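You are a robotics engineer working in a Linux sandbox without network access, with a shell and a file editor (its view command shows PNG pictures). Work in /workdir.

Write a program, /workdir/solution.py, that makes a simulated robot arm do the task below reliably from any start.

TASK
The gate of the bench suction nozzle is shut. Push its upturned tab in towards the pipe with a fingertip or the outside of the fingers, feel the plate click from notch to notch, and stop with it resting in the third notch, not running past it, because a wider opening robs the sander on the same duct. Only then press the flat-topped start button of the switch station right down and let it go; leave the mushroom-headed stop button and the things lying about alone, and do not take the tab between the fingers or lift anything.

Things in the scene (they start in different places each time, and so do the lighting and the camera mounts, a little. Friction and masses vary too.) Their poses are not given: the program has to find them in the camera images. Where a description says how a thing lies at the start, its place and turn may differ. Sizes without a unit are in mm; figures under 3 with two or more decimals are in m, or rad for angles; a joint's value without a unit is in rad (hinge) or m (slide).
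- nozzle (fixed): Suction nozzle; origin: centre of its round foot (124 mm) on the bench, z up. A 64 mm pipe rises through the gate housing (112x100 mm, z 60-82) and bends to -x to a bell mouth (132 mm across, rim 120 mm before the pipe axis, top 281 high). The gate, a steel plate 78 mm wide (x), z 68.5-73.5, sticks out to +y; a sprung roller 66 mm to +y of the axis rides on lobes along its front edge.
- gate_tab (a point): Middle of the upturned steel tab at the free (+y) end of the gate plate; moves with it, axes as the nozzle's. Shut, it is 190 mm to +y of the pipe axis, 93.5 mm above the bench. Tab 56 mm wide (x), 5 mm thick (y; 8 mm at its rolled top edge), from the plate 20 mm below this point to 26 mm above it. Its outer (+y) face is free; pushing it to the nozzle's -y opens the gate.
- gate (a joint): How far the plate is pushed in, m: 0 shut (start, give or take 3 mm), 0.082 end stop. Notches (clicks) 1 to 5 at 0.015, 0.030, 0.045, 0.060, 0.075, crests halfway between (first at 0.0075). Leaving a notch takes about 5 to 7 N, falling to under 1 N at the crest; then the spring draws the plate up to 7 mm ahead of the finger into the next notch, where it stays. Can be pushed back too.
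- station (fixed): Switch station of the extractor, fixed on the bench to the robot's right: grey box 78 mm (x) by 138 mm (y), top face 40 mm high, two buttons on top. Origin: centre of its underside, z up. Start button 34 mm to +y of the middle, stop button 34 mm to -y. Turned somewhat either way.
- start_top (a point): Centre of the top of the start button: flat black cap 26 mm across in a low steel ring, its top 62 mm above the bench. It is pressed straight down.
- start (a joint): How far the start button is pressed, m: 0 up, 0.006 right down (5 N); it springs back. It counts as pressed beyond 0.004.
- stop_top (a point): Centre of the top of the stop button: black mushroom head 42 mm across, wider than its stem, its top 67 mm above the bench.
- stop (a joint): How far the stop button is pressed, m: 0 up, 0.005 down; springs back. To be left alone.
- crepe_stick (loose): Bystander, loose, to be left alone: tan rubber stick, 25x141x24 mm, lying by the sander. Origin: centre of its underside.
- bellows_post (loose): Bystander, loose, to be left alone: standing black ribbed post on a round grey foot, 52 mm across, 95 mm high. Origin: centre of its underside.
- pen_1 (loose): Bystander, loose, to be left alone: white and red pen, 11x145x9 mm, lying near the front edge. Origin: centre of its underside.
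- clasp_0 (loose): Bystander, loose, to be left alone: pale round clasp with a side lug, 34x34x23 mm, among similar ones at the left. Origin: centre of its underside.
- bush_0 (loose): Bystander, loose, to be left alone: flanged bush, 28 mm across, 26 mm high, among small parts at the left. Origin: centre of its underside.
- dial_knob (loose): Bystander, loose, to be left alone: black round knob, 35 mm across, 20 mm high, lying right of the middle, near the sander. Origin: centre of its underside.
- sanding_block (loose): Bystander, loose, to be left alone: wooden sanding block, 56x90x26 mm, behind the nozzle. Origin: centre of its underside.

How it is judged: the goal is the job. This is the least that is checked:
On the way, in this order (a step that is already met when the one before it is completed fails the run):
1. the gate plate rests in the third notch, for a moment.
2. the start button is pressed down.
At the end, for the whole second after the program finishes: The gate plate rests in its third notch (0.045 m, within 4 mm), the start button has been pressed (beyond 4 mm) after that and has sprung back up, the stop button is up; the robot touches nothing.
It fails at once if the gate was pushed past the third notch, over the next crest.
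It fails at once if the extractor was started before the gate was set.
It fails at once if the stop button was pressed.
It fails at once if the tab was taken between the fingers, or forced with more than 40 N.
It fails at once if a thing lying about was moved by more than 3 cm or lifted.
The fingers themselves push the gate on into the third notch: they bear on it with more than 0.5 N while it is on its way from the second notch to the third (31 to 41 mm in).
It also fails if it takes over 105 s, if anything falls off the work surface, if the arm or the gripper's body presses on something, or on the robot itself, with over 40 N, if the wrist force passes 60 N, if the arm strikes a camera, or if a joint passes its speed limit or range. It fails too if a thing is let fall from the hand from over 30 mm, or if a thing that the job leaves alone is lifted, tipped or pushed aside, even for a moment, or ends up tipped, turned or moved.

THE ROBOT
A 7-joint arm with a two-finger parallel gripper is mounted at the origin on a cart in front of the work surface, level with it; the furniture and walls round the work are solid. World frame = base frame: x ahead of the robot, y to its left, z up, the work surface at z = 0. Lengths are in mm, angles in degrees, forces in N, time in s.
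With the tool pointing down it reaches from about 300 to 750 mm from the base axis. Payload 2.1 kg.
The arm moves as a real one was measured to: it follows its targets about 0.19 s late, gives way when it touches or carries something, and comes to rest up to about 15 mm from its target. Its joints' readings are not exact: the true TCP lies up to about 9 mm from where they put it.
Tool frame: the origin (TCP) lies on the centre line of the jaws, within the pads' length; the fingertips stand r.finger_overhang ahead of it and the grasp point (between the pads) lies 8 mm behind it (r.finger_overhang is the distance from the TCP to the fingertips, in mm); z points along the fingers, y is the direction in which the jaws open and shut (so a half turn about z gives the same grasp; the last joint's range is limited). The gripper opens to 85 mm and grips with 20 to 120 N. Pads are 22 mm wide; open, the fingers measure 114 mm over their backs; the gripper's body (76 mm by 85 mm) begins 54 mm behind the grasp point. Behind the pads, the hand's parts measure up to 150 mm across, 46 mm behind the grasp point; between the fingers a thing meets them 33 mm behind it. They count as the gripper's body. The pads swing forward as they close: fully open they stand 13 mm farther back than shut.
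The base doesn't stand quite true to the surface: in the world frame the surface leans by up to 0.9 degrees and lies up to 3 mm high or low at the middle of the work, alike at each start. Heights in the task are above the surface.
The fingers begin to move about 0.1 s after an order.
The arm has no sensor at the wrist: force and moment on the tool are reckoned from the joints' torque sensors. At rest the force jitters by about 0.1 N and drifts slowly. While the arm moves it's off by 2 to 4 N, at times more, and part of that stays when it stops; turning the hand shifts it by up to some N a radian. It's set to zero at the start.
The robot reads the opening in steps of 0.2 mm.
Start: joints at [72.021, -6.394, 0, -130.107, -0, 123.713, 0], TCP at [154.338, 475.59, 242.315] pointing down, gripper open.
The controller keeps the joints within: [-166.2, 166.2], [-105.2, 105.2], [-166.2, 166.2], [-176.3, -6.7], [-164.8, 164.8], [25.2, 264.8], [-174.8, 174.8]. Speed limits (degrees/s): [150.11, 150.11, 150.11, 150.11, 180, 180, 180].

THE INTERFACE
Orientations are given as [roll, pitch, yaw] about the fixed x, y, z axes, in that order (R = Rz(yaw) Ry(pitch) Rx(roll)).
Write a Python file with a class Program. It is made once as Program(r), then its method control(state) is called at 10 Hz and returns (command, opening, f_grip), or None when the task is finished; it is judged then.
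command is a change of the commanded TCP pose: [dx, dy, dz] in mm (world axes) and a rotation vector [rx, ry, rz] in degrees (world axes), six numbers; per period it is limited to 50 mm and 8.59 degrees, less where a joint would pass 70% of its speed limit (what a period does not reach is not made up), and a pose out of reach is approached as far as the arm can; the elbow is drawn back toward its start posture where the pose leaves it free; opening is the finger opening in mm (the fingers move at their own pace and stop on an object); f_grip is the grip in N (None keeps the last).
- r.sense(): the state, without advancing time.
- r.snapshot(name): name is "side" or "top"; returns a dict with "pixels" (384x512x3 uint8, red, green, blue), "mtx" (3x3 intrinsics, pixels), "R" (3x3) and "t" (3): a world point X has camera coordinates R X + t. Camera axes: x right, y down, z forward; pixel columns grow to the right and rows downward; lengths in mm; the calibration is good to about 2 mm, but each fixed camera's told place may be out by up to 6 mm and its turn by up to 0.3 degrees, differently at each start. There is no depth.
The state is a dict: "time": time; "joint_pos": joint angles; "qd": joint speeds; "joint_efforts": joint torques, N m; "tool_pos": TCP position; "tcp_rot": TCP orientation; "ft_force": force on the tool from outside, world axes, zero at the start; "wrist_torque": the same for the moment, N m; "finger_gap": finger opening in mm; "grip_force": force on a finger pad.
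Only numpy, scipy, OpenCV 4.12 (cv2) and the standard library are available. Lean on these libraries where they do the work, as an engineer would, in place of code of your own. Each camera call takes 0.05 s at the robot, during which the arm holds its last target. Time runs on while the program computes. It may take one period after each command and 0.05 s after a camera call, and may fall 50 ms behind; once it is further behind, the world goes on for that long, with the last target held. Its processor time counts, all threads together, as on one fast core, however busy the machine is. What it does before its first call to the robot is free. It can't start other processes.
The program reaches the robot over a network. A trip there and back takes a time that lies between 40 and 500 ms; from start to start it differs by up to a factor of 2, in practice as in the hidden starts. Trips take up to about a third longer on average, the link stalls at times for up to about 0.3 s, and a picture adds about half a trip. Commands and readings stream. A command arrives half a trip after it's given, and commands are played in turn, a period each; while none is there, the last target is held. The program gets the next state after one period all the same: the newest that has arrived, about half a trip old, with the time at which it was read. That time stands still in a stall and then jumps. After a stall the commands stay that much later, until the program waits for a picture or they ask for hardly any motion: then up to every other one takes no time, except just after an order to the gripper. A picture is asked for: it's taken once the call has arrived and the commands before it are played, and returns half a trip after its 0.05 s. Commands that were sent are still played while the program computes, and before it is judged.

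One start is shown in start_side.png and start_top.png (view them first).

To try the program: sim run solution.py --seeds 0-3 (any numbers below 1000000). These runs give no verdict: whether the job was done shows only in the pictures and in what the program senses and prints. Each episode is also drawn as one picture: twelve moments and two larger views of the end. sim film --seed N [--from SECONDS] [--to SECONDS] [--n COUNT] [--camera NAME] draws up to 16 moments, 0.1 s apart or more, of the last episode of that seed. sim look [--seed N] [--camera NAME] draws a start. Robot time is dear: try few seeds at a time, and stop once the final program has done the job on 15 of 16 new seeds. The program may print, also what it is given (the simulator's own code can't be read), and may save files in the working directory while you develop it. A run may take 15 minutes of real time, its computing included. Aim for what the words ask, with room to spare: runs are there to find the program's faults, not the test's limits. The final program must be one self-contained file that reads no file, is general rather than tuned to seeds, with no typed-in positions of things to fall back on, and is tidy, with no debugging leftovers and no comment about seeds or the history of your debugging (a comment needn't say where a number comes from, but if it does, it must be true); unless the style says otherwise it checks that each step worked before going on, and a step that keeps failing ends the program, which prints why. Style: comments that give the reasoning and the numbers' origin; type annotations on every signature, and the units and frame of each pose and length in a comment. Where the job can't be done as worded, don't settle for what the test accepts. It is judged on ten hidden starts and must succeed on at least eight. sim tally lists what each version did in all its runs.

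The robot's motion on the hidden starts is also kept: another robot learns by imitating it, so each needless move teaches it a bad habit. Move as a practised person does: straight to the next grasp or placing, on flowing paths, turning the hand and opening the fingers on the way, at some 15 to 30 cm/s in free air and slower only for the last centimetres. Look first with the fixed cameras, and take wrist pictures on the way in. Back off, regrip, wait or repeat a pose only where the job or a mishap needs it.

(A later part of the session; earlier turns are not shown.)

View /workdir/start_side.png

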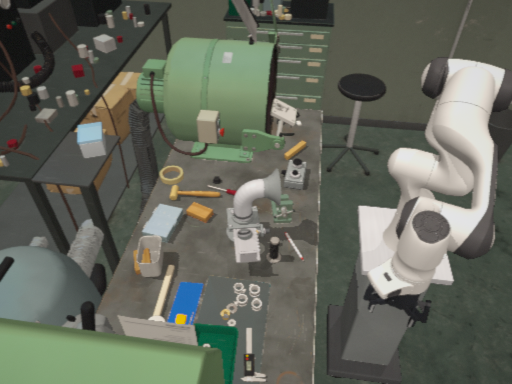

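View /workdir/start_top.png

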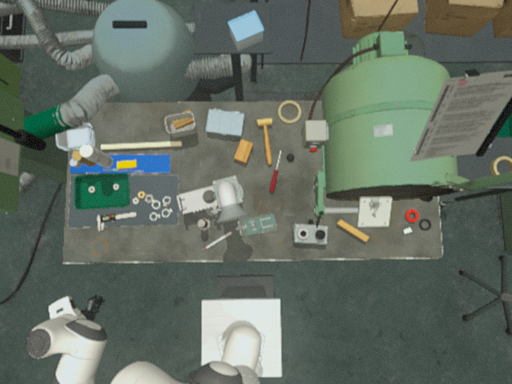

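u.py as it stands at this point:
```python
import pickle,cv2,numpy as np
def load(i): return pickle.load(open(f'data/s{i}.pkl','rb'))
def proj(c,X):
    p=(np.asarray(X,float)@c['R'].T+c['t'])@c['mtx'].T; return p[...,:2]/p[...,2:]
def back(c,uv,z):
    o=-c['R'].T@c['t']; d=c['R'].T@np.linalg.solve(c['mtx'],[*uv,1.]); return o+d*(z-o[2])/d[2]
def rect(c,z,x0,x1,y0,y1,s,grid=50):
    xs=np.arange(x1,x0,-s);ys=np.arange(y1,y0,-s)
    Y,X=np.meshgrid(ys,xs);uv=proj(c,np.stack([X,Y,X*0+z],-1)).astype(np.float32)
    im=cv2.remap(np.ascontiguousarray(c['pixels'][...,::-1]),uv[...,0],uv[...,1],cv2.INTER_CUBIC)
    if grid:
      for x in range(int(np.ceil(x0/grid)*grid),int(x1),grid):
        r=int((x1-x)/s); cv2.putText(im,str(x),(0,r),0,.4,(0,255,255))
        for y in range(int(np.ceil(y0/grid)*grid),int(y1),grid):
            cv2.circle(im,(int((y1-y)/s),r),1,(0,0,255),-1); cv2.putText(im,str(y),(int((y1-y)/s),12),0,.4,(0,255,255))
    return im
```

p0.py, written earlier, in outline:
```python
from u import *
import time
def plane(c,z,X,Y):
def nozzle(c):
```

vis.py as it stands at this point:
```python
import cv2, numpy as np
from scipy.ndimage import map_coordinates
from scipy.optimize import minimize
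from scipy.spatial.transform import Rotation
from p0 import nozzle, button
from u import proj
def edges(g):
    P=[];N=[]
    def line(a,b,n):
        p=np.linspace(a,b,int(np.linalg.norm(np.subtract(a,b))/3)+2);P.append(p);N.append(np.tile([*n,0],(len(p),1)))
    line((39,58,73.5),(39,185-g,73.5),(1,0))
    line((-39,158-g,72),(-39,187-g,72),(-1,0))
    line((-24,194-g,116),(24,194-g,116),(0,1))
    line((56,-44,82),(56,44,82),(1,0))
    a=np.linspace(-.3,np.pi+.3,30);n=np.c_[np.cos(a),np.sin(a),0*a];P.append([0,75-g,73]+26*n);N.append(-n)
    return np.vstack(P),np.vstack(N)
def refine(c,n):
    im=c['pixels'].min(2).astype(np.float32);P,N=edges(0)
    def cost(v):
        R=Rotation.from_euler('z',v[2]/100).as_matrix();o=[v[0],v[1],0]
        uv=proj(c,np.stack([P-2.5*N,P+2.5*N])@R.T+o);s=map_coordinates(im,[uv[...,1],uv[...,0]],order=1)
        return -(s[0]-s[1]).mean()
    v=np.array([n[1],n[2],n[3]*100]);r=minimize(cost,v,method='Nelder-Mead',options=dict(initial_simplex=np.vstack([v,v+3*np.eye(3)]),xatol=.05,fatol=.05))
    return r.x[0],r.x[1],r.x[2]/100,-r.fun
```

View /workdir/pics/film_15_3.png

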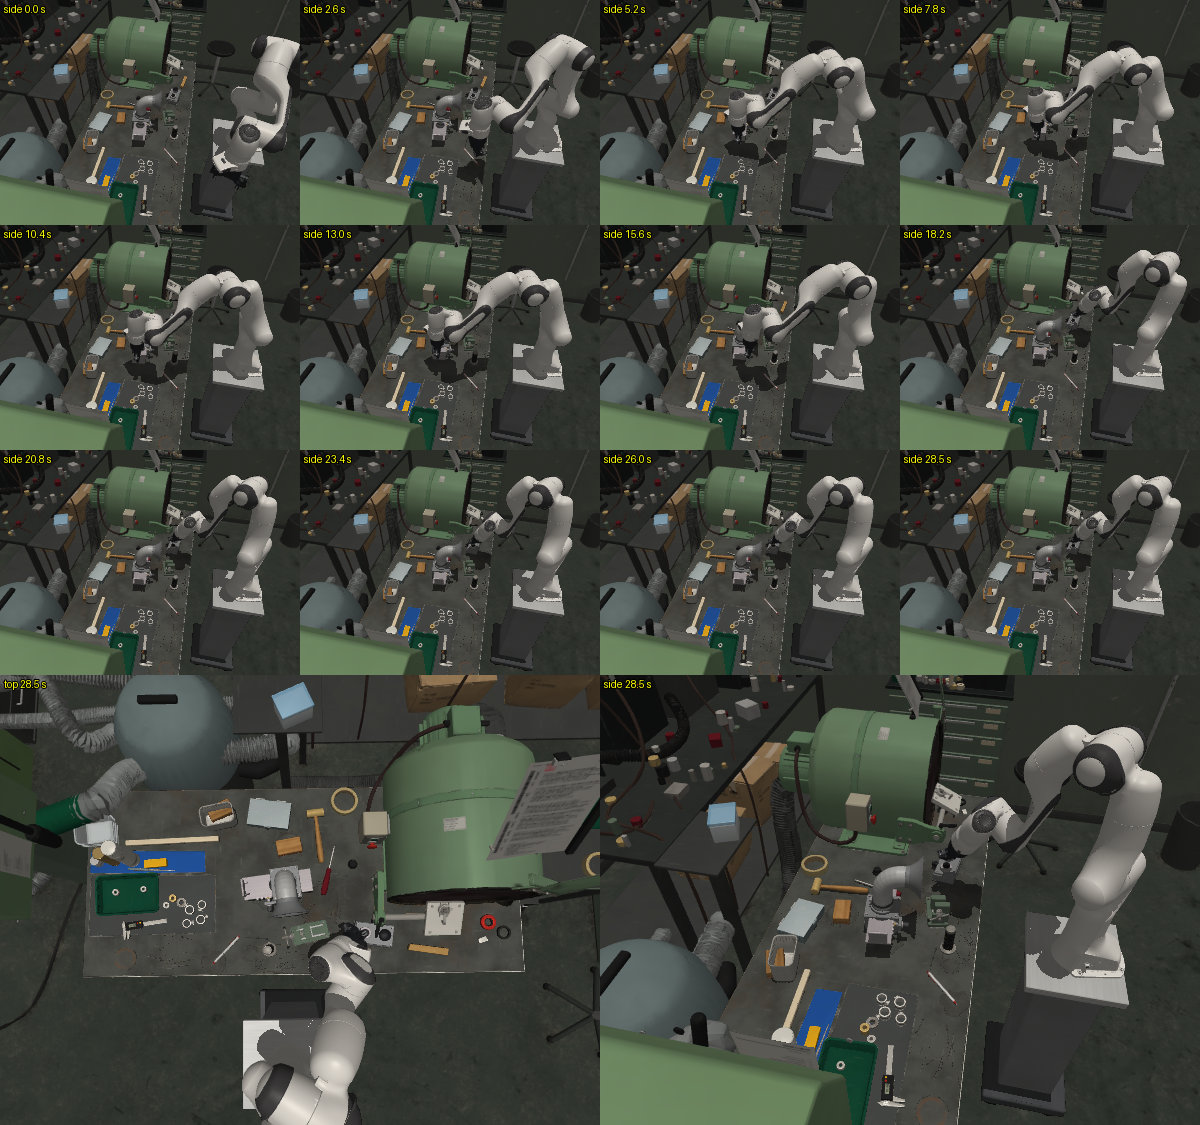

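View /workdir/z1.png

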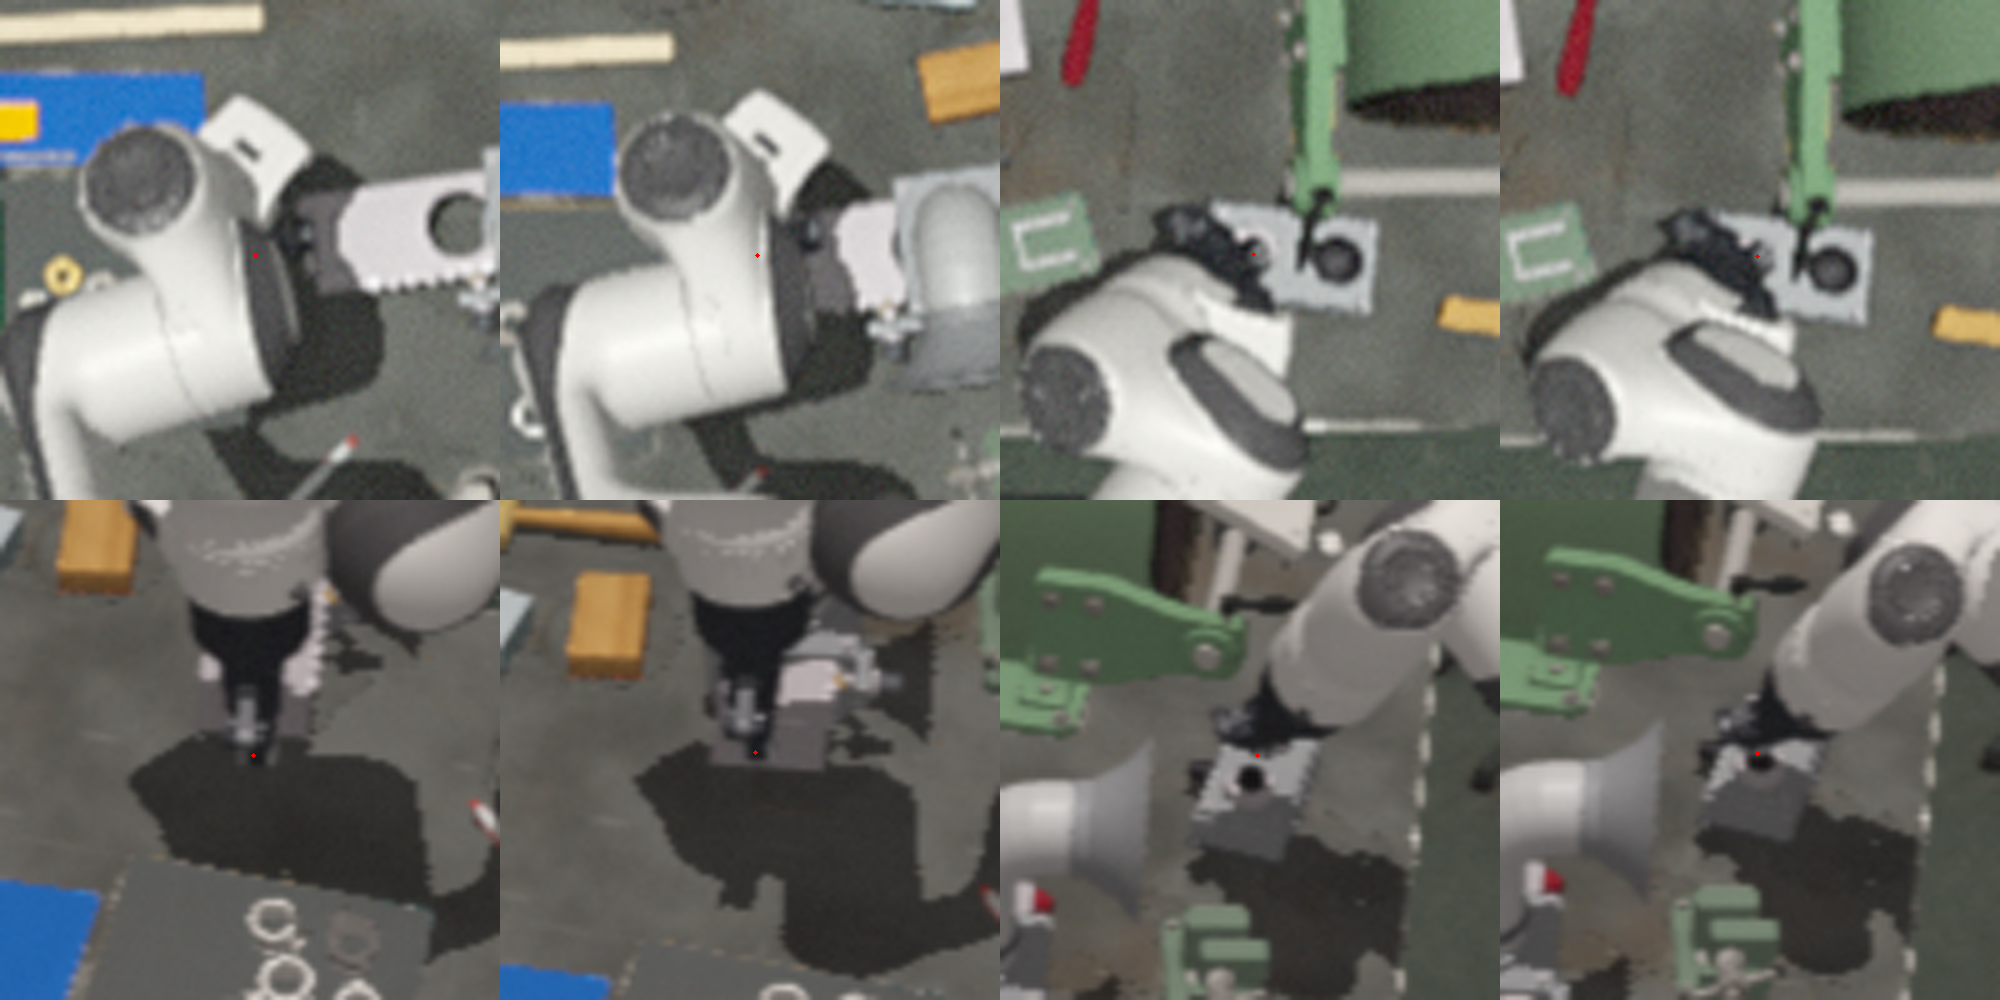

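```bash
cd /workdir; cat > fk.py <<'E'
import numpy as np
from scipy.spatial.transform import Rotation as Ro
def fk(q):
    a=[0,0,0,82.5,-82.5,0,88,0];d=[333,0,316,0,384,0,0,107];al=np.radians([0,-90,90,90,-90,90,90,0]);T=np.eye(4);out=[]
    for i,t in enumerate([*np.radians(q),0]):
        c,s,ca,sa=np.cos(t),np.sin(t),np.cos(al[i]),np.sin(al[i])
        T=T@np.array([[c,-s,0,a[i]],[s*ca,c*ca,-sa,-d[i]*sa],[s*sa,c*sa,ca,d[i]*ca],[0,0,0,1]]);out.append(T)
    return out
E
python3 -c "
from fk import *
from u import *
np.set_printoptions(precision=2,suppress=True)
print(fk([72.021, -6.394, 0, -130.107, -0, 123.713, 0])[-1])
log,pics,info=pickle.load(open('data/exp1.pkl','rb'))
for d,st in pics: print(st['joint_pos'])
P=lambda c:c['mtx']@np.c_[c['R'],c['t']]
d=load(3)
# wrist handle corners at the start pose
st=d['state'];R=Ro.from_euler('xyz',st['tcp_rot'],degrees=True)
for s,t in [((130,378),(1292,222)),((222,562),(1150,292))]:
  a=np.array([340+s[0]/7-.5,220+s[1]/7-.5]);b=np.array([10+(t[0]-840)/7-.5,264+t[1]/7-.5])
  X=cv2.triangulatePoints(P(d['side']),P(d['top']),a,b).ravel();X=X[:3]/X[3];print(R.inv().apply(X-st['tool_pos'])-[0,0,11],(proj(d['side'],X)-a))
rows=[]
for i in range(12):
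  d=load(i);im=rect(d['top'],200,350,750,-450,-50,1,0);f=im.astype(int);m=((f[...,1]>1.15*f[...,2])&(f[...,1]>1.04*f[...,0])&(f[...,1]>60)).astype(np.uint8)
  cv2.drawContours(im,cv2.findContours(m,cv2.RETR_EXTERNAL,1)[0],-1,(0,0,255),1);im[::50,::50]=(0,255,255);rows.append(im)
cv2.imwrite('z1.png',np.vstack([np.hstack(rows[i:i+4]) for i in (0,4,8)]))
d=pics[2][0];c=d['top'];from p0 import plane
x,y=np.meshgrid(np.arange(80,-80,-.25),np.arange(200,-130,-.25),indexing='ij');cs,sn=np.cos(info[2]),np.sin(info[2])
n=cv2.cvtColor(plane(pics[3][0]['top'],73.5,info[0]+cs*x-sn*y,info[1]+sn*x+cs*y).astype(np.uint8),8)
for x in range(-70,80,10):
    for y in range(-120,200,10): cv2.circle(n,((200-y)*4,(80-x)*4),3 if x%50==0 and y%50==0 else 1,(0,0,255),-1)
cv2.imwrite('z2.png',n)
"
cat > m1.py <<'E'
# 1-D model of the soft arm on the detent, fitted by eye to the logged push
import numpy as np
def sim(v1,v2,T,Fp=6.4,k=.42,D=.05,M=.005,fr=1.2,tr=False):
    dt=.001;x=-1.;v=0;c=0.;hist=[];xs=[];cs=[];mx=0;n=0;stop=False;cc=0;cf=0
    for i in range(16000):
        if i%100==0:
            seen=xs[i-int(T*1000)-1] if i>T*1000 else 0
            if seen>41: stop=True
            c+= -2 if stop else .1*(v1 if seen<19 else v2)
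        cf+=(c-cf)*dt/.05
        u=x-15*n
        if u>7.5:n+=1;u-=15
        F=0 if u<0 else min(u*20,Fp*(1-(u/7.5)**1.3*.88))
        a=k*(cf-x)-D*v-F-fr*np.tanh(v/1.);v+=a/M*dt;x+=v*dt;xs.append(x);mx=max(mx,x)
    return np.array(xs[::100]) if tr else mx
print(sim(12,12,.25,tr=True)[14:58].round(1))
for Fp in(5,6.4,7.5):
  for T in(.25,.5,.9): print(Fp,T,[round(sim(a,b,T,Fp),1) for a,b in[(12,6),(15,7),(15,10),(15,15),(20,20)]])
E
python3 m1.py
```

View /workdir/z1.png

View /workdir/z2.png

```text
[[  0.31   0.95   0.   154.34]
 [  0.95  -0.31  -0.   475.59]
 [  0.     0.    -1.   404.72]
 [  0.     0.     0.     1.  ]]
[  72.02   -6.29   -0.   -130.13    0.    123.72   -0.  ]
[  29.71   25.82   -9.37 -107.75    6.04  132.37    9.62]
[  15.26   25.53   -1.21 -107.8     1.45  132.54    6.68]
[ -33.63    6.47    0.62 -144.07  -89.88  165.34  112.81]
[ -37.52   13.02    3.65 -139.51 -104.58  165.26  126.55]
[  33.14   77.1  -195.88] [-0.33 -0.01]
[  80.63   32.45 -194.39] [-0.24 -0.01]
[ 0.3  0.4  0.7  1.4  3.   6.3 12.6 17.3 16.9 16.6 16.5 16.4 16.5 16.5
 16.7 17.3 18.8 22.1 28.3 31.9 31.1 30.2 30.3 30.3 30.3 30.3 30.4 30.7
 31.4 33.  36.3 42.6 47.3 46.9 46.6 46.2 45.  45.2 45.1 45.1 45.  45.
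 44.9 44.4]
5 0.25 [np.float64(45.6), np.float64(45.7), np.float64(46.1), np.float64(46.7), np.float64(47.3)]
5 0.5 [np.float64(45.6), np.float64(45.6), np.float64(46.0), np.float64(46.7), np.float64(57.8)]
5 0.9 [np.float64(45.6), np.float64(45.9), np.float64(46.2), np.float64(60.8), np.float64(62.1)]
6.4 0.25 [np.float64(46.3), np.float64(46.5), np.float64(46.9), np.float64(47.9), np.float64(49.8)]
6.4 0.5 [np.float64(46.3), np.float64(46.5), np.float64(46.9), np.float64(48.3), np.float64(60.5)]
6.4 0.9 [np.float64(46.3), np.float64(46.6), np.float64(47.0), np.float64(61.7), np.float64(61.6)]
7.5 0.25 [np.float64(46.9), np.float64(47.1), np.float64(47.6), np.float64(48.8), np.float64(59.2)]
7.5 0.5 [np.float64(46.9), np.float64(47.1), np.float64(47.6), np.float64(51.3), np.float64(61.0)]
7.5 0.9 [np.float64(46.9), np.float64(47.1), np.float64(47.6), np.float64(61.6), np.float64(61.0)]
```

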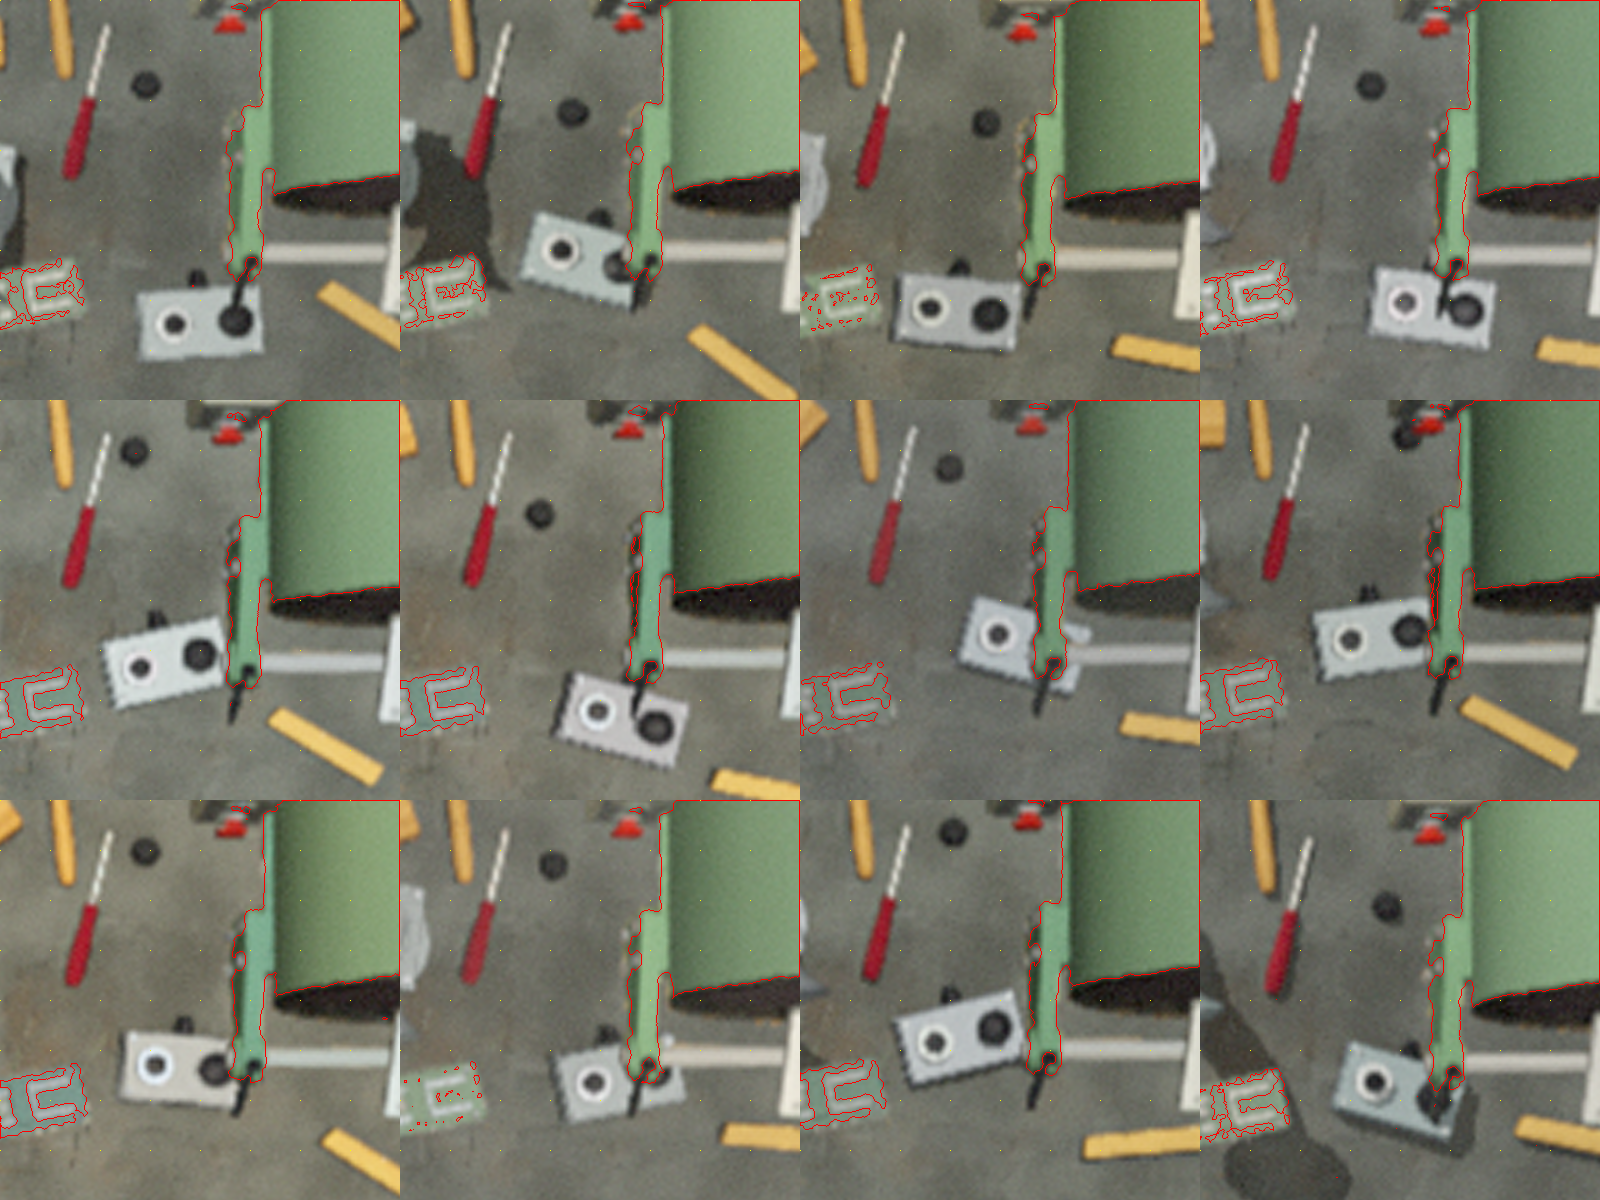

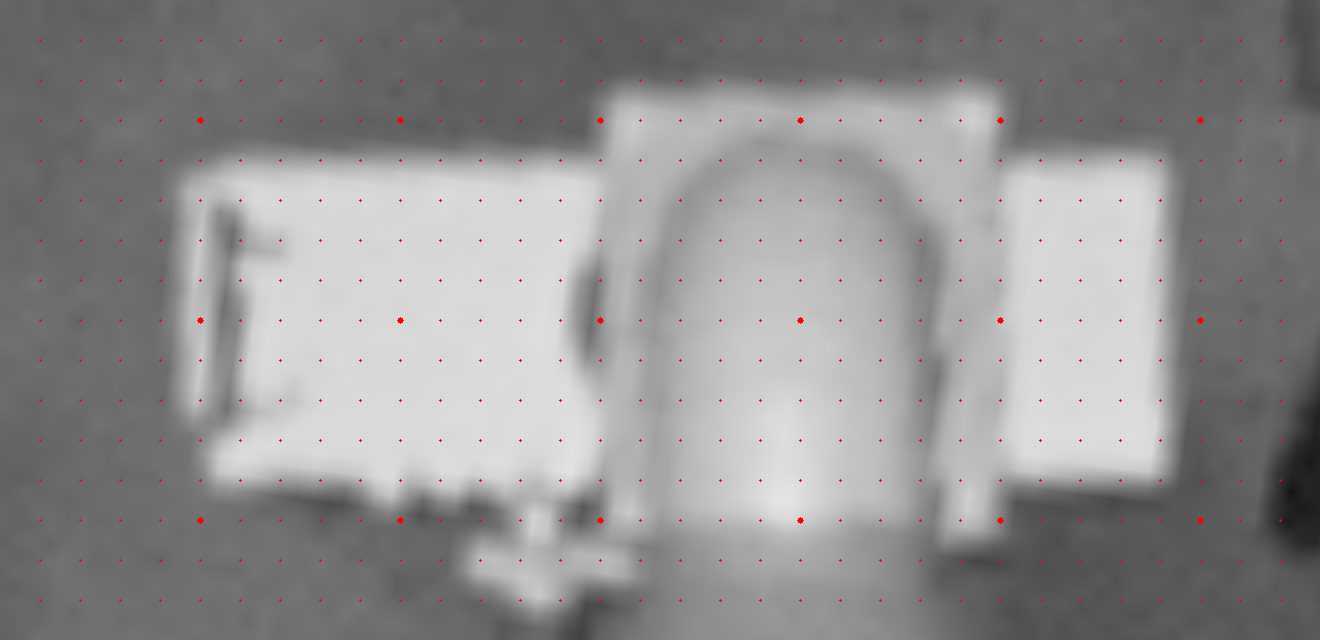

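```bash
cd /workdir; cat > solution.py <<'E'
"""Click the suction nozzle's gate into its third notch, then press the start button.

One picture from the top camera locates the nozzle, the start button and the
sander's bracket, which overhangs the switch station. The back of one shut
finger pushes the tab while the clicks are counted by feel. A second picture
confirms the notch before the fingertips press the button.

Lengths are in mm, forces in N, times in s and angles in degrees.
Frames: "world" is the robot's base frame. "Nozzle" has its origin in the
centre of the nozzle's foot, z up and the gate towards +y. "Tip" has the tool's
axes and its origin between the ends of the shut fingers.
"""
from __future__ import annotations

from dataclasses import dataclass
from itertools import product
from typing import Any, Generator, Optional

import cv2
import numpy as np
from scipy.interpolate import BSpline
from scipy.ndimage import map_coordinates
from scipy.optimize import minimize
from scipy.spatial.distance import cdist
from scipy.spatial.transform import Rotation

Array = np.ndarray
Picture = dict[str, Array]
Command = tuple[Array, float, float]  # pose change (world), opening, grip
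Steps = Generator[Command, None, Any]

PERIOD = 0.1
UP = np.array([0.0, 0.0, 1.0])

# Nozzle frame, gate shut. From the task's description:
PLATE_TOP = 73.5
PLATE_HALF_WIDTH = 39.0
PLATE_END_Y = 192.5
TAB_EDGE_Y = 194.0  # outer side of the tab's rolled top edge
NOTCH_PITCH = 15.0
GATE_GOAL = 3 * NOTCH_PITCH
# Measured in rectified top pictures:
HOLE_Y = 75.0
HOLE_RADIUS = 26.0
PLATE_FAR_END_Y = -47.0

# Start button. Heights are above the bench; the ring was measured in pictures.
CAP_TOP = 62.0
CAP_RADIUS = 13.0
RING_RADIUS = 21.0
RING_BELOW_PRESSED_CAP = 2.0

# Hand.
PAD_HALF_WIDTH = 11.0
FINGER_BACK = 12.0  # from the jaws' centre line to where a shut finger meets the tab
GRIP = 40.0  # keeps the shut fingers firm against each other
# The pad reads about half of an outside push on the shut fingers, and zero in
# free air, so it is the main sense of touch. The wrist force, which is off by
# up to 4 N in motion, only backs it up.
PAD_TOUCH = 0.4
WRIST_TOUCH = 4.5

# Free motion, mm/s and mm/s^2. Braking is gentle as the arm trails its target.
CRUISE = 250.0
ACCELERATION = 600.0
BRAKING = 350.0
FEEL_SPEED = 25.0  # over the last centimetres before a touch

# The tab's top edge (119.5 high) then meets the middle of the 38 mm long pad,
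# which leaves over 15 mm either way for the errors of arm and bench.
PUSH_HEIGHT = 98.0
TAB_STANDOFF = 25.0  # more than the camera's and the arm's errors together
BUTTON_STANDOFF = 20.0  # likewise for the errors in height


class StepFailed(Exception):
    """A step did not work, and the program is to stop."""


def about_z(angle: float) -> Rotation:
    """Turn about the vertical by `angle` degrees."""
    return Rotation.from_euler("z", angle, degrees=True)


def pointing_down(yaw: float) -> Rotation:
    """Tool orientation (world) with the fingers down and tool x at `yaw` degrees."""
    return Rotation.from_euler("xyz", [180.0, 0.0, yaw], degrees=True)


@dataclass
class Nozzle:
    """The nozzle's pose in the world frame: x, y in mm, yaw in degrees."""

    x: float
    y: float
    yaw: float

    def to_world(self, points: Any) -> Array:
        """Points (mm) from the nozzle frame to the world frame."""
        return about_z(self.yaw).apply(points) + [self.x, self.y, 0.0]


# ---------------------------------------------------------------- seeing


def project(picture: Picture, points: Array) -> Array:
    """Pixel (column, row) of world points (mm)."""
    rays = (points @ picture["R"].T + picture["t"]) @ picture["mtx"].T
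    return rays[..., :2] / rays[..., 2:]


def paleness(picture: Picture) -> Array:
    """The darkest colour channel: high on steel, low on painted or wooden things."""
    return picture["pixels"].min(axis=2).astype(np.float32)


def sample(picture: Picture, image: Array, points: Array) -> Array:
    """Values of a one-channel image of `picture` at world points (mm)."""
    pixels = project(picture, points)
    return map_coordinates(image, [pixels[..., 1], pixels[..., 0]], order=1, mode="nearest")


def plan_view(picture: Picture, image: Array, height: float, step: float,
              y_range: tuple[float, float]) -> tuple[Array, Array]:
    """Resample the level plane at `height` within the arm's reach (world, mm).

    Returns the view (rows along x, columns along y) and each cell's world point.
    """
    x, y = np.meshgrid(np.arange(300.0, 820.0, step), np.arange(*y_range, step), indexing="ij")
    points = np.dstack([x, y, np.full_like(x, height)])
    pixels = project(picture, points).astype(np.float32)
    return cv2.remap(image, pixels, None, cv2.INTER_LINEAR), points


def edge(start: tuple, end: tuple, outward: tuple) -> Array:
    """Rows of (point, outward normal) along a straight edge (nozzle frame, mm)."""
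    points = np.linspace(start, end, int(np.linalg.norm(np.subtract(end, start)) / 3) + 2)
    return np.hstack([points, np.tile([*outward, 0.0], (len(points), 1))])


def edge_contrast(picture: Picture, image: Array, nozzle: Nozzle, edges: Array) -> float:
    """How much paler the image is inside the edges than outside, on average."""
    across = 2.5 * edges[:, 3:]  # mm; a pixel covers about 4
    inside = sample(picture, image, nozzle.to_world(edges[:, :3] - across))
    outside = sample(picture, image, nozzle.to_world(edges[:, :3] + across))
    return float(np.mean(inside - outside))


def tab_edges(gate: float) -> Array:
    """The outline of the plate's tab end with the gate `gate` mm in."""
    return np.vstack([
        edge((-24, TAB_EDGE_Y - gate, 116), (24, TAB_EDGE_Y - gate, 116), (0, 1)),
        edge((-37, PLATE_END_Y - gate, PLATE_TOP), (-30, PLATE_END_Y - gate, PLATE_TOP), (0, 1)),
    ])


def find_nozzle(picture: Picture) -> Optional[Nozzle]:
    """Match the shut plate, a pale strip with a hole, then fit its edges."""
    image = paleness(picture)
    step, half, middle_y = 4.0, 26, 125.0  # template: cell (mm), half size (cells), centre
    view, points = plan_view(picture, image, PLATE_TOP, step, (-300.0, 500.0))
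    cells = step * np.arange(-half, half + 1)
    offsets = np.dstack(np.meshgrid(cells, cells, [0.0], indexing="ij")).reshape(-1, 3)
    best_score, best = 0.55, None  # the plate scores over 0.7
    for yaw in np.arange(-40.0, 41.0, 4.0):
        x, y, _ = about_z(-yaw).apply(offsets).T.reshape(3, len(cells), len(cells))
        y = y + middle_y
        plate = (abs(x) < PLATE_HALF_WIDTH) & (y < TAB_EDGE_Y) & (np.hypot(x, y - HOLE_Y) > HOLE_RADIUS)
        near = (abs(x) < PLATE_HALF_WIDTH + 15) & (y > 55) & (y < TAB_EDGE_Y + 20)
        scores = cv2.matchTemplate(view, plate.astype(np.float32), cv2.TM_CCOEFF_NORMED,
                                   mask=near.astype(np.float32))
        _, score, _, (column, row) = cv2.minMaxLoc(np.nan_to_num(scores, posinf=0.0))
        if score > best_score:
            origin = points[row + half, column + half] - about_z(yaw).apply([0, middle_y, 0])
            best_score, best = score, np.array([origin[0], origin[1], yaw])
    if best is None:
        return None

    angles = np.linspace(-0.3, np.pi + 0.3, 30)  # the housing hides the rest of the hole
    radial = np.column_stack([np.cos(angles), np.sin(angles), np.zeros_like(angles)])
    edges = np.vstack([
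        tab_edges(0.0),
        np.hstack([[0, HOLE_Y, PLATE_TOP] + HOLE_RADIUS * radial, -radial]),
        edge((PLATE_HALF_WIDTH, 58, PLATE_TOP), (PLATE_HALF_WIDTH, 185, PLATE_TOP), (1, 0)),
        edge((-PLATE_HALF_WIDTH, 158, PLATE_TOP), (-PLATE_HALF_WIDTH, 187, PLATE_TOP), (-1, 0)),
        edge((56, -44, 82), (56, 44, 82), (1, 0)),  # back of the housing
    ])
    fit = minimize(lambda pose: -edge_contrast(picture, image, Nozzle(*pose), edges), best,
                   method="Nelder-Mead",
                   options={"initial_simplex": np.vstack([best, best + np.diag([3, 3, 2])]),
                            "xatol": 0.1, "fatol": 0.1})
    return Nozzle(*fit.x)


def measure_gate(picture: Picture, nozzle: Nozzle) -> Optional[float]:
    """How far the gate is in (mm), from both ends of the plate; None if unclear.

    The nozzle's pose comes from the same camera, so its mounting error cancels.
    """
    image = np.log(paleness(picture) + 10.0)  # ratios stay the same in a shadow
    gates = np.arange(-3.0, 83.0)
    contrasts = []
    for gate in gates:
        far_y = PLATE_FAR_END_Y - gate
        far_end = edge((-30, far_y, PLATE_TOP), (30, far_y, PLATE_TOP), (0, -1))
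        contrasts.append(edge_contrast(picture, image, nozzle, np.vstack([tab_edges(gate), far_end])))
    return float(gates[np.argmax(contrasts)]) if max(contrasts) > 0.1 else None


def find_start_button(picture: Picture) -> Optional[Array]:
    """Centre of the cap's top (world, mm): a black disc in a bright ring on a grey box."""
    image = paleness(picture)
    step, half = 1.5, 20  # template: cell (mm), half size (cells)
    view, points = plan_view(picture, image, CAP_TOP, step, (-500.0, 0.0))
    cells = step * np.arange(-half, half + 1)
    radius = np.hypot(*np.meshgrid(cells, cells))
    template = np.select([radius < CAP_RADIUS, radius < RING_RADIUS], [0.0, 1.0], 0.75)
    template = cv2.GaussianBlur(template.astype(np.float32), (0, 0), 2.5 / step)
    scores = cv2.matchTemplate(view, template, cv2.TM_CCOEFF_NORMED)
    angles = np.linspace(0, 2 * np.pi, 24, endpoint=False)
    ring = (CAP_RADIUS + RING_RADIUS) / 2 * np.column_stack([np.cos(angles), np.sin(angles), 0 * angles])
    while True:
        _, score, _, (column, row) = cv2.minMaxLoc(scores)
        if score < 0.6:  # the button scores about 0.9
            return None
        centre = points[row + half, column + half]
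        # The stop button's wide head is still black where the start button has its ring.
        values = sample(picture, image, np.vstack([centre, centre + ring]))
        if np.percentile(values[1:], 25) > 1.5 * values[0]:
            return centre
        cv2.circle(scores, (column, row), half, 0.0, -1)


def find_bracket(picture: Picture) -> Optional[Array]:
    """Front end of the sander's bracket (world, mm, at z = 0).

    The sander is the largest green thing on the right, and the bracket, about
    200 mm high, is its part nearest the robot.
    """
    view, points = plan_view(picture, picture["pixels"].astype(np.float32), 200.0, 3.0, (-450.0, -100.0))
    red, green, blue = cv2.split(view)
    mask = (green > 1.15 * red) & (green > 1.04 * blue) & (green > 60)
    mask = cv2.morphologyEx(mask.astype(np.uint8), cv2.MORPH_OPEN, np.ones((3, 3), np.uint8))
    count, labels, stats, _ = cv2.connectedComponentsWithStats(mask)
    if count < 2:
        return None
    sander = points[labels == 1 + np.argmax(stats[1:, cv2.CC_STAT_AREA])]
    front = sander[:, 0].min()
    return np.array([front, np.median(sander[sander[:, 0] < front + 50, 1]), 0.0])


# ---------------------------------------------------------------- planning

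# The shut hand and the wrist as balls (x, y, z, radius; tip frame, mm), from the
# task's sizes and from pictures.
HAND_BALLS = np.array([
    [0, 0, -15, 16], [0, 0, -40, 22],  # pads
    [0, 28, -62, 22], [0, -28, -62, 22], [0, 45, -85, 24], [0, -45, -85, 24],  # linkages
    [0, 42, -108, 24], [0, -42, -108, 24],
    [0, 0, -105, 43], [0, 0, -130, 43], [0, 0, -160, 43],  # gripper's body
    [0, 0, -195, 48], [0, 0, -235, 50], [0, 0, -285, 65],  # wrist
    [58, 34, -195, 25], [34, 58, -195, 25],  # handle on the last link
], dtype=float)


def obstacle_balls(nozzle: Nozzle, bracket: Array) -> Array:
    """The tall things near the hand's way as balls (x, y, z, radius; world, mm)."""
    angles = np.linspace(0, 2 * np.pi, 20, endpoint=False)
    bell = [[-117, 63 * np.cos(a), 215 + 63 * np.sin(a), 5] for a in angles]
    pipe = [[-90, 0, 215, 45], [-55, 0, 215, 34], [-20, 0, 195, 34], [0, 0, 155, 34], [0, 0, 110, 40]]
    suction = np.array(bell + pipe, dtype=float)
    suction[:, :3] = nozzle.to_world(suction[:, :3])
    # Relative to the bracket's front end, triangulated from both cameras: its
    # plate, and the clamp lever that sticks out over the station.
    plate = [[x, -3, z, 16] for x, z in product(range(14, 170, 20), range(152, 215, 20))]
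    lever = np.linspace([12, -5, 215, 10], [-38, 14, 234, 8], 5)
    return np.vstack([suction, np.vstack([plate, lever]) + [*bracket, 0.0]])


def clearances(tips: Array, rotations: Rotation, obstacles: Array) -> Array:
    """Gap (mm) between hand and obstacles for each pose (tips: world, mm)."""
    centres = np.einsum("nij,bj->nbi", rotations.as_matrix(), HAND_BALLS[:, :3]) + tips[:, None]
    gaps = (cdist(centres.reshape(-1, 3), obstacles[:, :3]) - obstacles[:, 3]).min(axis=1)
    return (gaps.reshape(len(tips), -1) - HAND_BALLS[:, 3]).min(axis=1)


@dataclass
class Press:
    """How the hand meets the start button (world frame)."""

    touch: Array  # tip position (mm) at which it should first touch the cap
    rotation: Rotation
    lean: Array  # level unit vector towards which the hand leans

    @property
    def hover(self) -> Array:
        """Tip position (world, mm) from which the press begins."""
        return self.touch + BUTTON_STANDOFF * UP

    @property
    def away(self) -> Array:
        """Unit vector (world) from the fingertips back along the hand."""
        return self.rotation.apply([0.0, 0.0, -1.0])


def plan_press(button: Array, obstacles: Array) -> Press:
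    """The most upright hand that fits between bracket and bell mouth at `button` (world, mm).

    It leans about the jaws' axis, so the ends of both pads meet the cap together.
    """
    azimuth, tilt, turn = np.array(list(product(
        np.arange(80.0, 171.0, 10.0), np.arange(3.0, 43.0, 3.0), (0.0, -180.0)))).T
    lean = Rotation.from_euler("z", azimuth[:, None], degrees=True).apply([1.0, 0.0, 0.0])
    yaw = azimuth + turn
    rotations = (Rotation.from_rotvec(np.cross(UP, lean) * tilt[:, None], degrees=True)
                 * Rotation.from_euler("xz", np.column_stack([np.full_like(yaw, 180.0), yaw]), degrees=True))
    # The pads' low edge is on the side of the lean. It may overhang the cap there
    # until it would land on the ring, so aim it at the middle of that range.
    angle = np.radians(tilt)
    edge_offset = PAD_HALF_WIDTH * np.cos(angle)
    aim = np.minimum(edge_offset, RING_BELOW_PRESSED_CAP / 2 / np.tan(angle))
    touch = button + lean * (aim - edge_offset)[:, None] + np.outer(PAD_HALF_WIDTH * np.sin(angle), UP)
    gap = np.min([clearances(touch + rise * UP, rotations, obstacles) for rise in (-6.0, BUTTON_STANDOFF)], axis=0)
    # A 25 mm gap covers the arm's errors. Leaning towards the base (large azimuth)
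    # straightens the wrist and makes its joints swing, so that costs a little too.
    cost = 5 * np.maximum(0.0, 25.0 - gap) + tilt + 0.1 * azimuth + 0.05 * abs(yaw)
    best = int(np.argmin(cost))
    if gap[best] < 8.0:
        raise StepFailed("there is no room for the hand over the start button")
    return Press(touch[best], rotations[best], lean[best])


def curve(controls: Any, count: int = 150) -> Array:
    """`count` evenly spaced points on the B-spline with these controls (world, mm)."""
    degree = min(3, len(controls) - 1)
    knots = np.r_[[0.0] * degree, np.linspace(0, 1, len(controls) - degree + 1), [1.0] * degree]
    spline = BSpline(knots, np.array(controls), degree)
    fine = np.linspace(0, 1, 300)
    travelled = np.r_[0.0, np.cumsum(np.linalg.norm(np.diff(spline(fine), axis=0), axis=1))]
    return spline(np.interp(np.linspace(0, travelled[-1], count), travelled, fine))


def path_length(points: Array) -> float:
    """Length (mm) of a path."""
    return float(np.linalg.norm(np.diff(points, axis=0), axis=1).sum())


def turning(start: Rotation, end: Rotation, shares: Array) -> Rotation:
    """Orientations (world) at these shares of a path; the turn eases in and out."""
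    eased = 0.5 - 0.5 * np.cos(np.pi * np.clip(shares / 0.92, 0.0, 1.0))
    return Rotation.from_rotvec(np.outer(eased, (end * start.inv()).as_rotvec())) * start


def plan_crossing(nozzle: Nozzle, press: Press, obstacles: Array) -> list[Array]:
    """Spline controls (world, mm) from the set gate to above the button.

    The hand backs off the tab and rises, sweeps round the front of the bell
    mouth, and comes down along its own axis. Of a family of such arcs this is
    the shortest that keeps clear. Heights from 170 mm pass well over the 95 mm post.
    """
    tab_y = TAB_EDGE_Y + FINGER_BACK - GATE_GOAL
    shares = np.linspace(0, 1, 30)
    rotations = turning(pointing_down(nozzle.yaw), press.rotation, shares)
    best_cost, best = np.inf, []
    for front, side, height in product(range(160, 321, 40), (0.0, -80.0), (170.0, 230.0, 290.0)):
        controls = [*nozzle.to_world([[0, tab_y - 10, PUSH_HEIGHT], [0, tab_y + 35, PUSH_HEIGHT + 10],
                                      [-0.6 * front, tab_y + 20, height], [-front, 70, height],
                                      [-front, side - 40, height]]),
                    press.hover + 50 * press.away, press.hover]
        tips = curve(controls, len(shares))
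        shortfall = np.maximum(0.0, 45.0 - clearances(tips, rotations, obstacles))
        cost = path_length(tips) + 0.3 * np.sum(shortfall ** 2)
        if cost < best_cost:
            best_cost, best = cost, controls
    return best


# ---------------------------------------------------------------- acting


class Program:
    """Runs the job as a generator that yields one command per period."""

    def __init__(self, r: Any) -> None:
        self.robot = r
        self.overhang = np.array([0.0, 0.0, r.finger_overhang])  # TCP to tip (tool frame, mm)
        self.state: dict[str, Any] = {}
        self.fresh = True  # False while the link stalls and the state is a repeat
        self.target = np.zeros(3)  # commanded tip position (world, mm)
        self.rotation = Rotation.identity()  # commanded tool orientation (world)
        self.steps = self.job()

    def control(self, state: dict[str, Any]) -> Optional[Command]:
        """The next command, or None once the job is done or has been given up."""
        self.fresh = state["time"] != self.state.get("time")
        self.state = state
        try:
            return next(self.steps, None)
        except StepFailed as failure:
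            print(f"Stopped: {failure}.")
            return None

    def measured_rotation(self) -> Rotation:
        """Tool orientation (world) as last read."""
        return Rotation.from_euler("xyz", self.state["tcp_rot"], degrees=True)

    def tip(self) -> Array:
        """Tip position (world, mm) as last read."""
        return self.state["tool_pos"] + self.measured_rotation().apply(self.overhang)

    def command(self, target: Array, rotation: Optional[Rotation] = None) -> Command:
        """Send the shut fingertips to `target` (world, mm), turning the tool if asked."""
        rotation = self.rotation if rotation is None else rotation
        shift = target - self.target - rotation.apply(self.overhang) + self.rotation.apply(self.overhang)
        turn = (rotation * self.rotation.inv()).as_rotvec(degrees=True)
        self.target, self.rotation = target, rotation
        return np.r_[shift, turn], 0.0, GRIP

    def move(self, controls: list[Array], rotation: Rotation, end_speed: float = 0.0) -> Steps:
        """Flow from the present target along a spline (controls: world, mm), turning on the way."""
        points = curve([self.target, *controls])
        length = path_length(points)
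        along = np.linspace(0, length, len(points))
        speeds = np.minimum(CRUISE, np.sqrt(np.minimum(
            2 * ACCELERATION * along, end_speed ** 2 + 2 * BRAKING * (length - along))))
        times = np.r_[0.0, np.cumsum(2 * np.diff(along) / (speeds[1:] + speeds[:-1]))]
        ticks = np.linspace(0, times[-1], int(np.ceil(times[-1] / PERIOD)) + 1)[1:]
        reached = np.interp(ticks, times, along)
        rotations = turning(self.rotation, rotation, reached / length)
        for distance, orientation in zip(reached, rotations):
            yield self.command(np.array([np.interp(distance, along, axis) for axis in points.T]), orientation)

    def steer(self, line_point: Array, direction: Array) -> Array:
        """Target shift (world, mm) that draws the tip towards a line.

        Joint friction leaves the arm some mm off its target. The gain is low and
        the error clipped because a correction takes about 0.5 s to show.
        """
        error = line_point - self.tip()
        error -= (error @ direction) * direction
        return 0.12 * np.clip(error, -6.0, 6.0)

    def touching(self, direction: Array, free_force: Array) -> bool:
        """Whether the fingers, going in `direction` (world), bear on something."""
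        resistance = (free_force - self.state["ft_force"]) @ direction
        return self.state["grip_force"] > PAD_TOUCH or resistance > WRIST_TOUCH

    def look(self) -> tuple[Nozzle, Array, Array]:
        """The nozzle's pose, the cap's top and the bracket's front end (world, mm)."""
        for _ in range(3):
            picture = self.robot.snapshot("top")
            found = {"nozzle": find_nozzle(picture), "start button": find_start_button(picture),
                     "sander": find_bracket(picture)}
            missing = [name for name, place in found.items() if place is None]
            if not missing:
                return tuple(found.values())
        raise StepFailed(f"could not find the {' or the '.join(missing)} in three pictures")

    def push_gate(self, nozzle: Nozzle, gate: float, via: list[Array]) -> Steps:
        """Go by `via` (world, mm) to the tab, now `gate` mm in, and click it to the third notch.

        Returns how much farther on (world vector, mm) the tab was felt than seen.
        """
        inward = about_z(nozzle.yaw).apply([0.0, -1.0, 0.0])
        expected = nozzle.to_world([0.0, TAB_EDGE_Y + FINGER_BACK - gate, PUSH_HEIGHT])
        standoff = expected - TAB_STANDOFF * inward
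        # The jaws lie along the push, so only the back of one finger meets the tab.
        yield from self.move([*via, standoff - 45 * inward + 10 * UP, standoff],
                             pointing_down(nozzle.yaw), FEEL_SPEED)

        free_force = self.state["ft_force"]
        while not self.touching(inward, free_force):
            if (self.tip() - expected) @ inward > TAB_STANDOFF or (self.target - expected) @ inward > 60:
                yield from self.move([standoff, standoff + 60 * UP], self.rotation)
                raise StepFailed("the tab was not felt where it was seen")
            advance = FEEL_SPEED * PERIOD * inward + self.steer(expected, inward)
            yield self.command(self.target + advance * self.fresh)
        touch = self.tip()

        # The arm is soft (0.4 N/mm): the finger stands still while the target runs
        # some 20 mm ahead, then jumps with the plate to the next notch. So the
        # clicks are read from the finger's travel, never from the target. The last
        # one is taken slowly, so that what is commanded before the news of it
        # arrives stays well short of the 15 mm that would force one more.
        while (position := gate + (self.tip() - touch) @ inward) < GATE_GOAL - 4.5:  # 3 mm past the crest
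            if (self.target - self.tip()) @ inward > 55:  # about 20 N
                yield from self.move([standoff, standoff + 60 * UP], self.rotation)
                raise StepFailed(f"the gate is stuck {position:.0f} mm in")
            speed = 14.0 if position < NOTCH_PITCH + 4.0 else 7.0
            yield self.command(self.target + speed * PERIOD * inward * self.fresh)
        return ((touch - expected) @ inward) * inward

    def check_gate(self, nozzle: Nozzle) -> float:
        """The notch (mm in) in which the top camera sees the plate."""
        for _ in range(3):
            gate = measure_gate(self.robot.snapshot("top"), nozzle)
            if gate is not None:
                return NOTCH_PITCH * round(gate / NOTCH_PITCH)
        raise StepFailed("the gate cannot be made out, so the extractor is left off")

    def press_down(self, touch: Array) -> Steps:
        """Press straight down through `touch` (tip, world, mm) to a hard stop.

        Returns how far (mm) the thing under the fingertips gave way.
        """
        free_force = self.state["ft_force"]
        free_height, touch_height = self.tip()[2], None
        # The button bottoms out at 5 N, 2.5 N on the pad; go a little beyond that.
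        while self.state["grip_force"] < 3.3 and (self.state["ft_force"] - free_force)[2] < 10.0:
            height = self.tip()[2]
            if height < touch[2] - 22 or self.target[2] < touch[2] - 50:
                return 0.0  # lower than the pressed cap can be
            advance = -(FEEL_SPEED if height > touch[2] + 15 else 18.0) * PERIOD * UP
            if touch_height is None:
                if self.touching(-UP, free_force):
                    touch_height = (free_height + height) / 2  # between two readings
                else:
                    free_height = height
                    advance += self.steer(touch, UP)
            yield self.command(self.target + advance * self.fresh)
        return 0.0 if touch_height is None else touch_height - self.tip()[2]

    def press_start(self, press: Press) -> Steps:
        """Press the start button right down and let it go."""
        # The cap gives 6 mm; ring and box do not give. A miss is likeliest along the
        # lean, so try a cap's radius to either side, first away from the stop button.
        shifts = [side * CAP_RADIUS * press.lean for side in (0, 1, -1)]
        for attempt, shift in enumerate(shifts):
            if attempt:
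                yield from self.move([press.hover + shifts[attempt - 1], press.hover + shift], press.rotation)
            travel = yield from self.press_down(press.touch + shift)
            if travel > 4.8:
                break
        yield from self.move([press.hover + shift, press.hover + shift + 20 * press.away], press.rotation)
        if travel <= 4.8:
            raise StepFailed("the start button did not go right down in three tries")
        for _ in range(15):
            if self.state["grip_force"] < PAD_TOUCH and self.tip()[2] > press.touch[2] + 12:
                return
            yield self.command(self.target)
        raise StepFailed("the fingers did not come clear of the start button")

    def job(self) -> Steps:
        """Look, set the gate, confirm it, start the extractor."""
        self.target, self.rotation = self.tip(), self.measured_rotation()
        nozzle, button, bracket = self.look()
        obstacles = obstacle_balls(nozzle, bracket)
        press = plan_press(button, obstacles)
        crossing = plan_crossing(nozzle, press, obstacles)

        gate, via = 0.0, [nozzle.to_world([-90.0, 330.0, 170.0])]
        for _ in range(2):
            felt_offset = yield from self.push_gate(nozzle, gate, via)
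            # Most of the disagreement between camera and arm that showed at the tab
            # holds at the button too.
            aimed = Press(press.touch + 0.7 * np.clip(felt_offset, -12.0, 12.0), press.rotation, press.lean)
            yield from self.move([*crossing[1:-1], aimed.hover], aimed.rotation)
            gate = self.check_gate(nozzle)  # the arm hides the plate until it is over here
            if gate == GATE_GOAL:
                yield from self.press_start(aimed)
                print("Done: the gate rests in its third notch and the start button was pressed.")
                return
            if gate > GATE_GOAL:
                raise StepFailed("the gate ran past the third notch, so the extractor is left off")
            via = [*crossing[-2:2:-1], nozzle.to_world([-90.0, 290.0 - gate, 190.0])]
        raise StepFailed("the gate is still short of the third notch after two pushes")
E
cat > off.py <<'E'
from u import *
import solution as S,time
np.set_printoptions(precision=1,suppress=True,linewidth=200)
for i in range(14):
    c=load(i)['top'];t=time.process_time();n=S.find_nozzle(c);b=S.find_start_button(c);k=S.find_bracket(c);t1=time.process_time();ob=S.obstacle_balls(n,k);p=S.plan_press(b,ob);cr=S.plan_crossing(n,p,ob);t2=time.process_time()
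    g=S.measure_gate(c,n);t3=time.process_time()
    tips=S.curve(cr,100);cl=S.clearances(tips,S.turning(S.pointing_down(n.yaw),p.rotation,np.linspace(0,1,100)),ob)
    print(i,np.array([n.x,n.y,n.yaw]),b,k,'gate',g,'tilt %.0f az %.0f yaw %.0f'%(np.degrees(np.arccos(p.away[2])),np.degrees(np.arctan2(p.lean[1],p.lean[0])),p.rotation.as_euler('xyz',degrees=True)[2]),'len %.0f minr %.0f maxz %.0f cl %.0f@%d end %.0f'%(S.path_length(tips),np.hypot(*tips[:,:2].T).min(),tips[:,2].max(),cl.min(),cl.argmin(),cl[-1]),'%.2f %.2f %.2f'%(t1-t,t2-t1,t3-t2))
log,pics,info=pickle.load(open('data/exp1.pkl','rb'));n=S.find_nozzle(pics[0][0]['top']);print([S.measure_gate(d['top'],n) for d,_ in pics])
E
OMP_NUM_THREADS=1 python3 off.py
```

```text
0 [570.9 -10.6  -7.7] [ 426. -245.   62.] [ 474. -294.    0.] gate 0.0 tilt 21 az 80 yaw 80 len 733 minr 335 maxz 230 cl 27@99 end 27 0.13 0.02 0.02
1 [601.6  -8.4  -9.1] [ 508.5 -228.5   62. ] [ 474. -291.    0.] gate 16.0 tilt 15 az 80 yaw 80 len 748 minr 368 maxz 230 cl 27@99 end 27 0.13 0.02 0.02
2 [584.9 -20.4  -9.8] [ 444. -194.   62.] [ 468. -285.    0.] gate 14.0 tilt 3 az 80 yaw 80 len 697 minr 350 maxz 230 cl 36@98 end 36 0.14 0.02 0.02
3 [623.9  -3.9   7.3] [ 450.  -276.5   62. ] [ 477. -300.    0.] gate 14.0 tilt 33 az 110 yaw -70 len 647 minr 387 maxz 170 cl 28@99 end 28 0.12 0.02 0.02
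4 [586.1 113.9   4.9] [ 487.5 -206.    62. ] [ 465. -294.    0.] gate 0.0 tilt 3 az 80 yaw 80 len 767 minr 365 maxz 230 cl 38@99 end 38 0.12 0.02 0.02
5 [616.3  18.5  -3.8] [ 442.5 -269.    62. ] [ 468. -294.    0.] gate 0.0 tilt 33 az 110 yaw -70 len 704 minr 383 maxz 170 cl 29@99 end 29 0.12 0.02 0.02
6 [640.2  37.9  -8.7] [ 526.5 -267.5   62. ] [ 474. -297.    0.] gate 0.0 tilt 42 az 80 yaw 80 len 821 minr 444 maxz 290 cl 23@99 end 23 0.12 0.02 0.02
7 [645.1   4.   13.8] [ 519. -218.   62.] [ 477. -294.    0.] gate 0.0 tilt 3 az 80 yaw 80 len 650 minr 409 maxz 230 cl 26@99 end 26 0.12 0.02 0.02
8 [575.6  83.   10.7] [ 493.5 -222.5   62. ] [ 471. -297.    0.] gate 1.0 tilt 3 az 80 yaw 80 len 741 minr 346 maxz 230 cl 25@99 end 25 0.12 0.02 0.02
9 [635.6 -21.6  -7.7] [ 472.5 -264.5   62. ] [ 474. -291.    0.] gate 0.0 tilt 42 az 110 yaw -70 len 681 minr 399 maxz 170 cl 24@99 end 24 0.12 0.02 0.02
10 [662.9   5.8  10.8] [ 519. -200.   62.] [ 480. -291.    0.] gate 0.0 tilt 3 az 80 yaw 80 len 641 minr 426 maxz 230 cl 41@99 end 41 0.12 0.02 0.02
11 [635.6  21.   16.4] [ 475.5 -243.5   62. ] [ 465. -294.    0.] gate 0.0 tilt 21 az 90 yaw 90 len 652 minr 368 maxz 170 cl 25@99 end 25 0.12 0.02 0.02
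12 [644.1  60.1   2.7] [ 519. -224.   62.] [ 474. -291.    0.] gate -1.0 tilt 12 az 80 yaw 80 len 737 minr 413 maxz 230 cl 27@99 end 27 0.12 0.02 0.02
13 [610.5  22.9   3.7] [ 492. -206.   62.] [ 477. -291.    0.] gate 15.0 tilt 3 az 80 yaw 80 len 690 minr 376 maxz 230 cl 35@99 end 35 0.13 0.02 0.02
[14.0, 0.0, 79.0, 45.0, 45.0]
```

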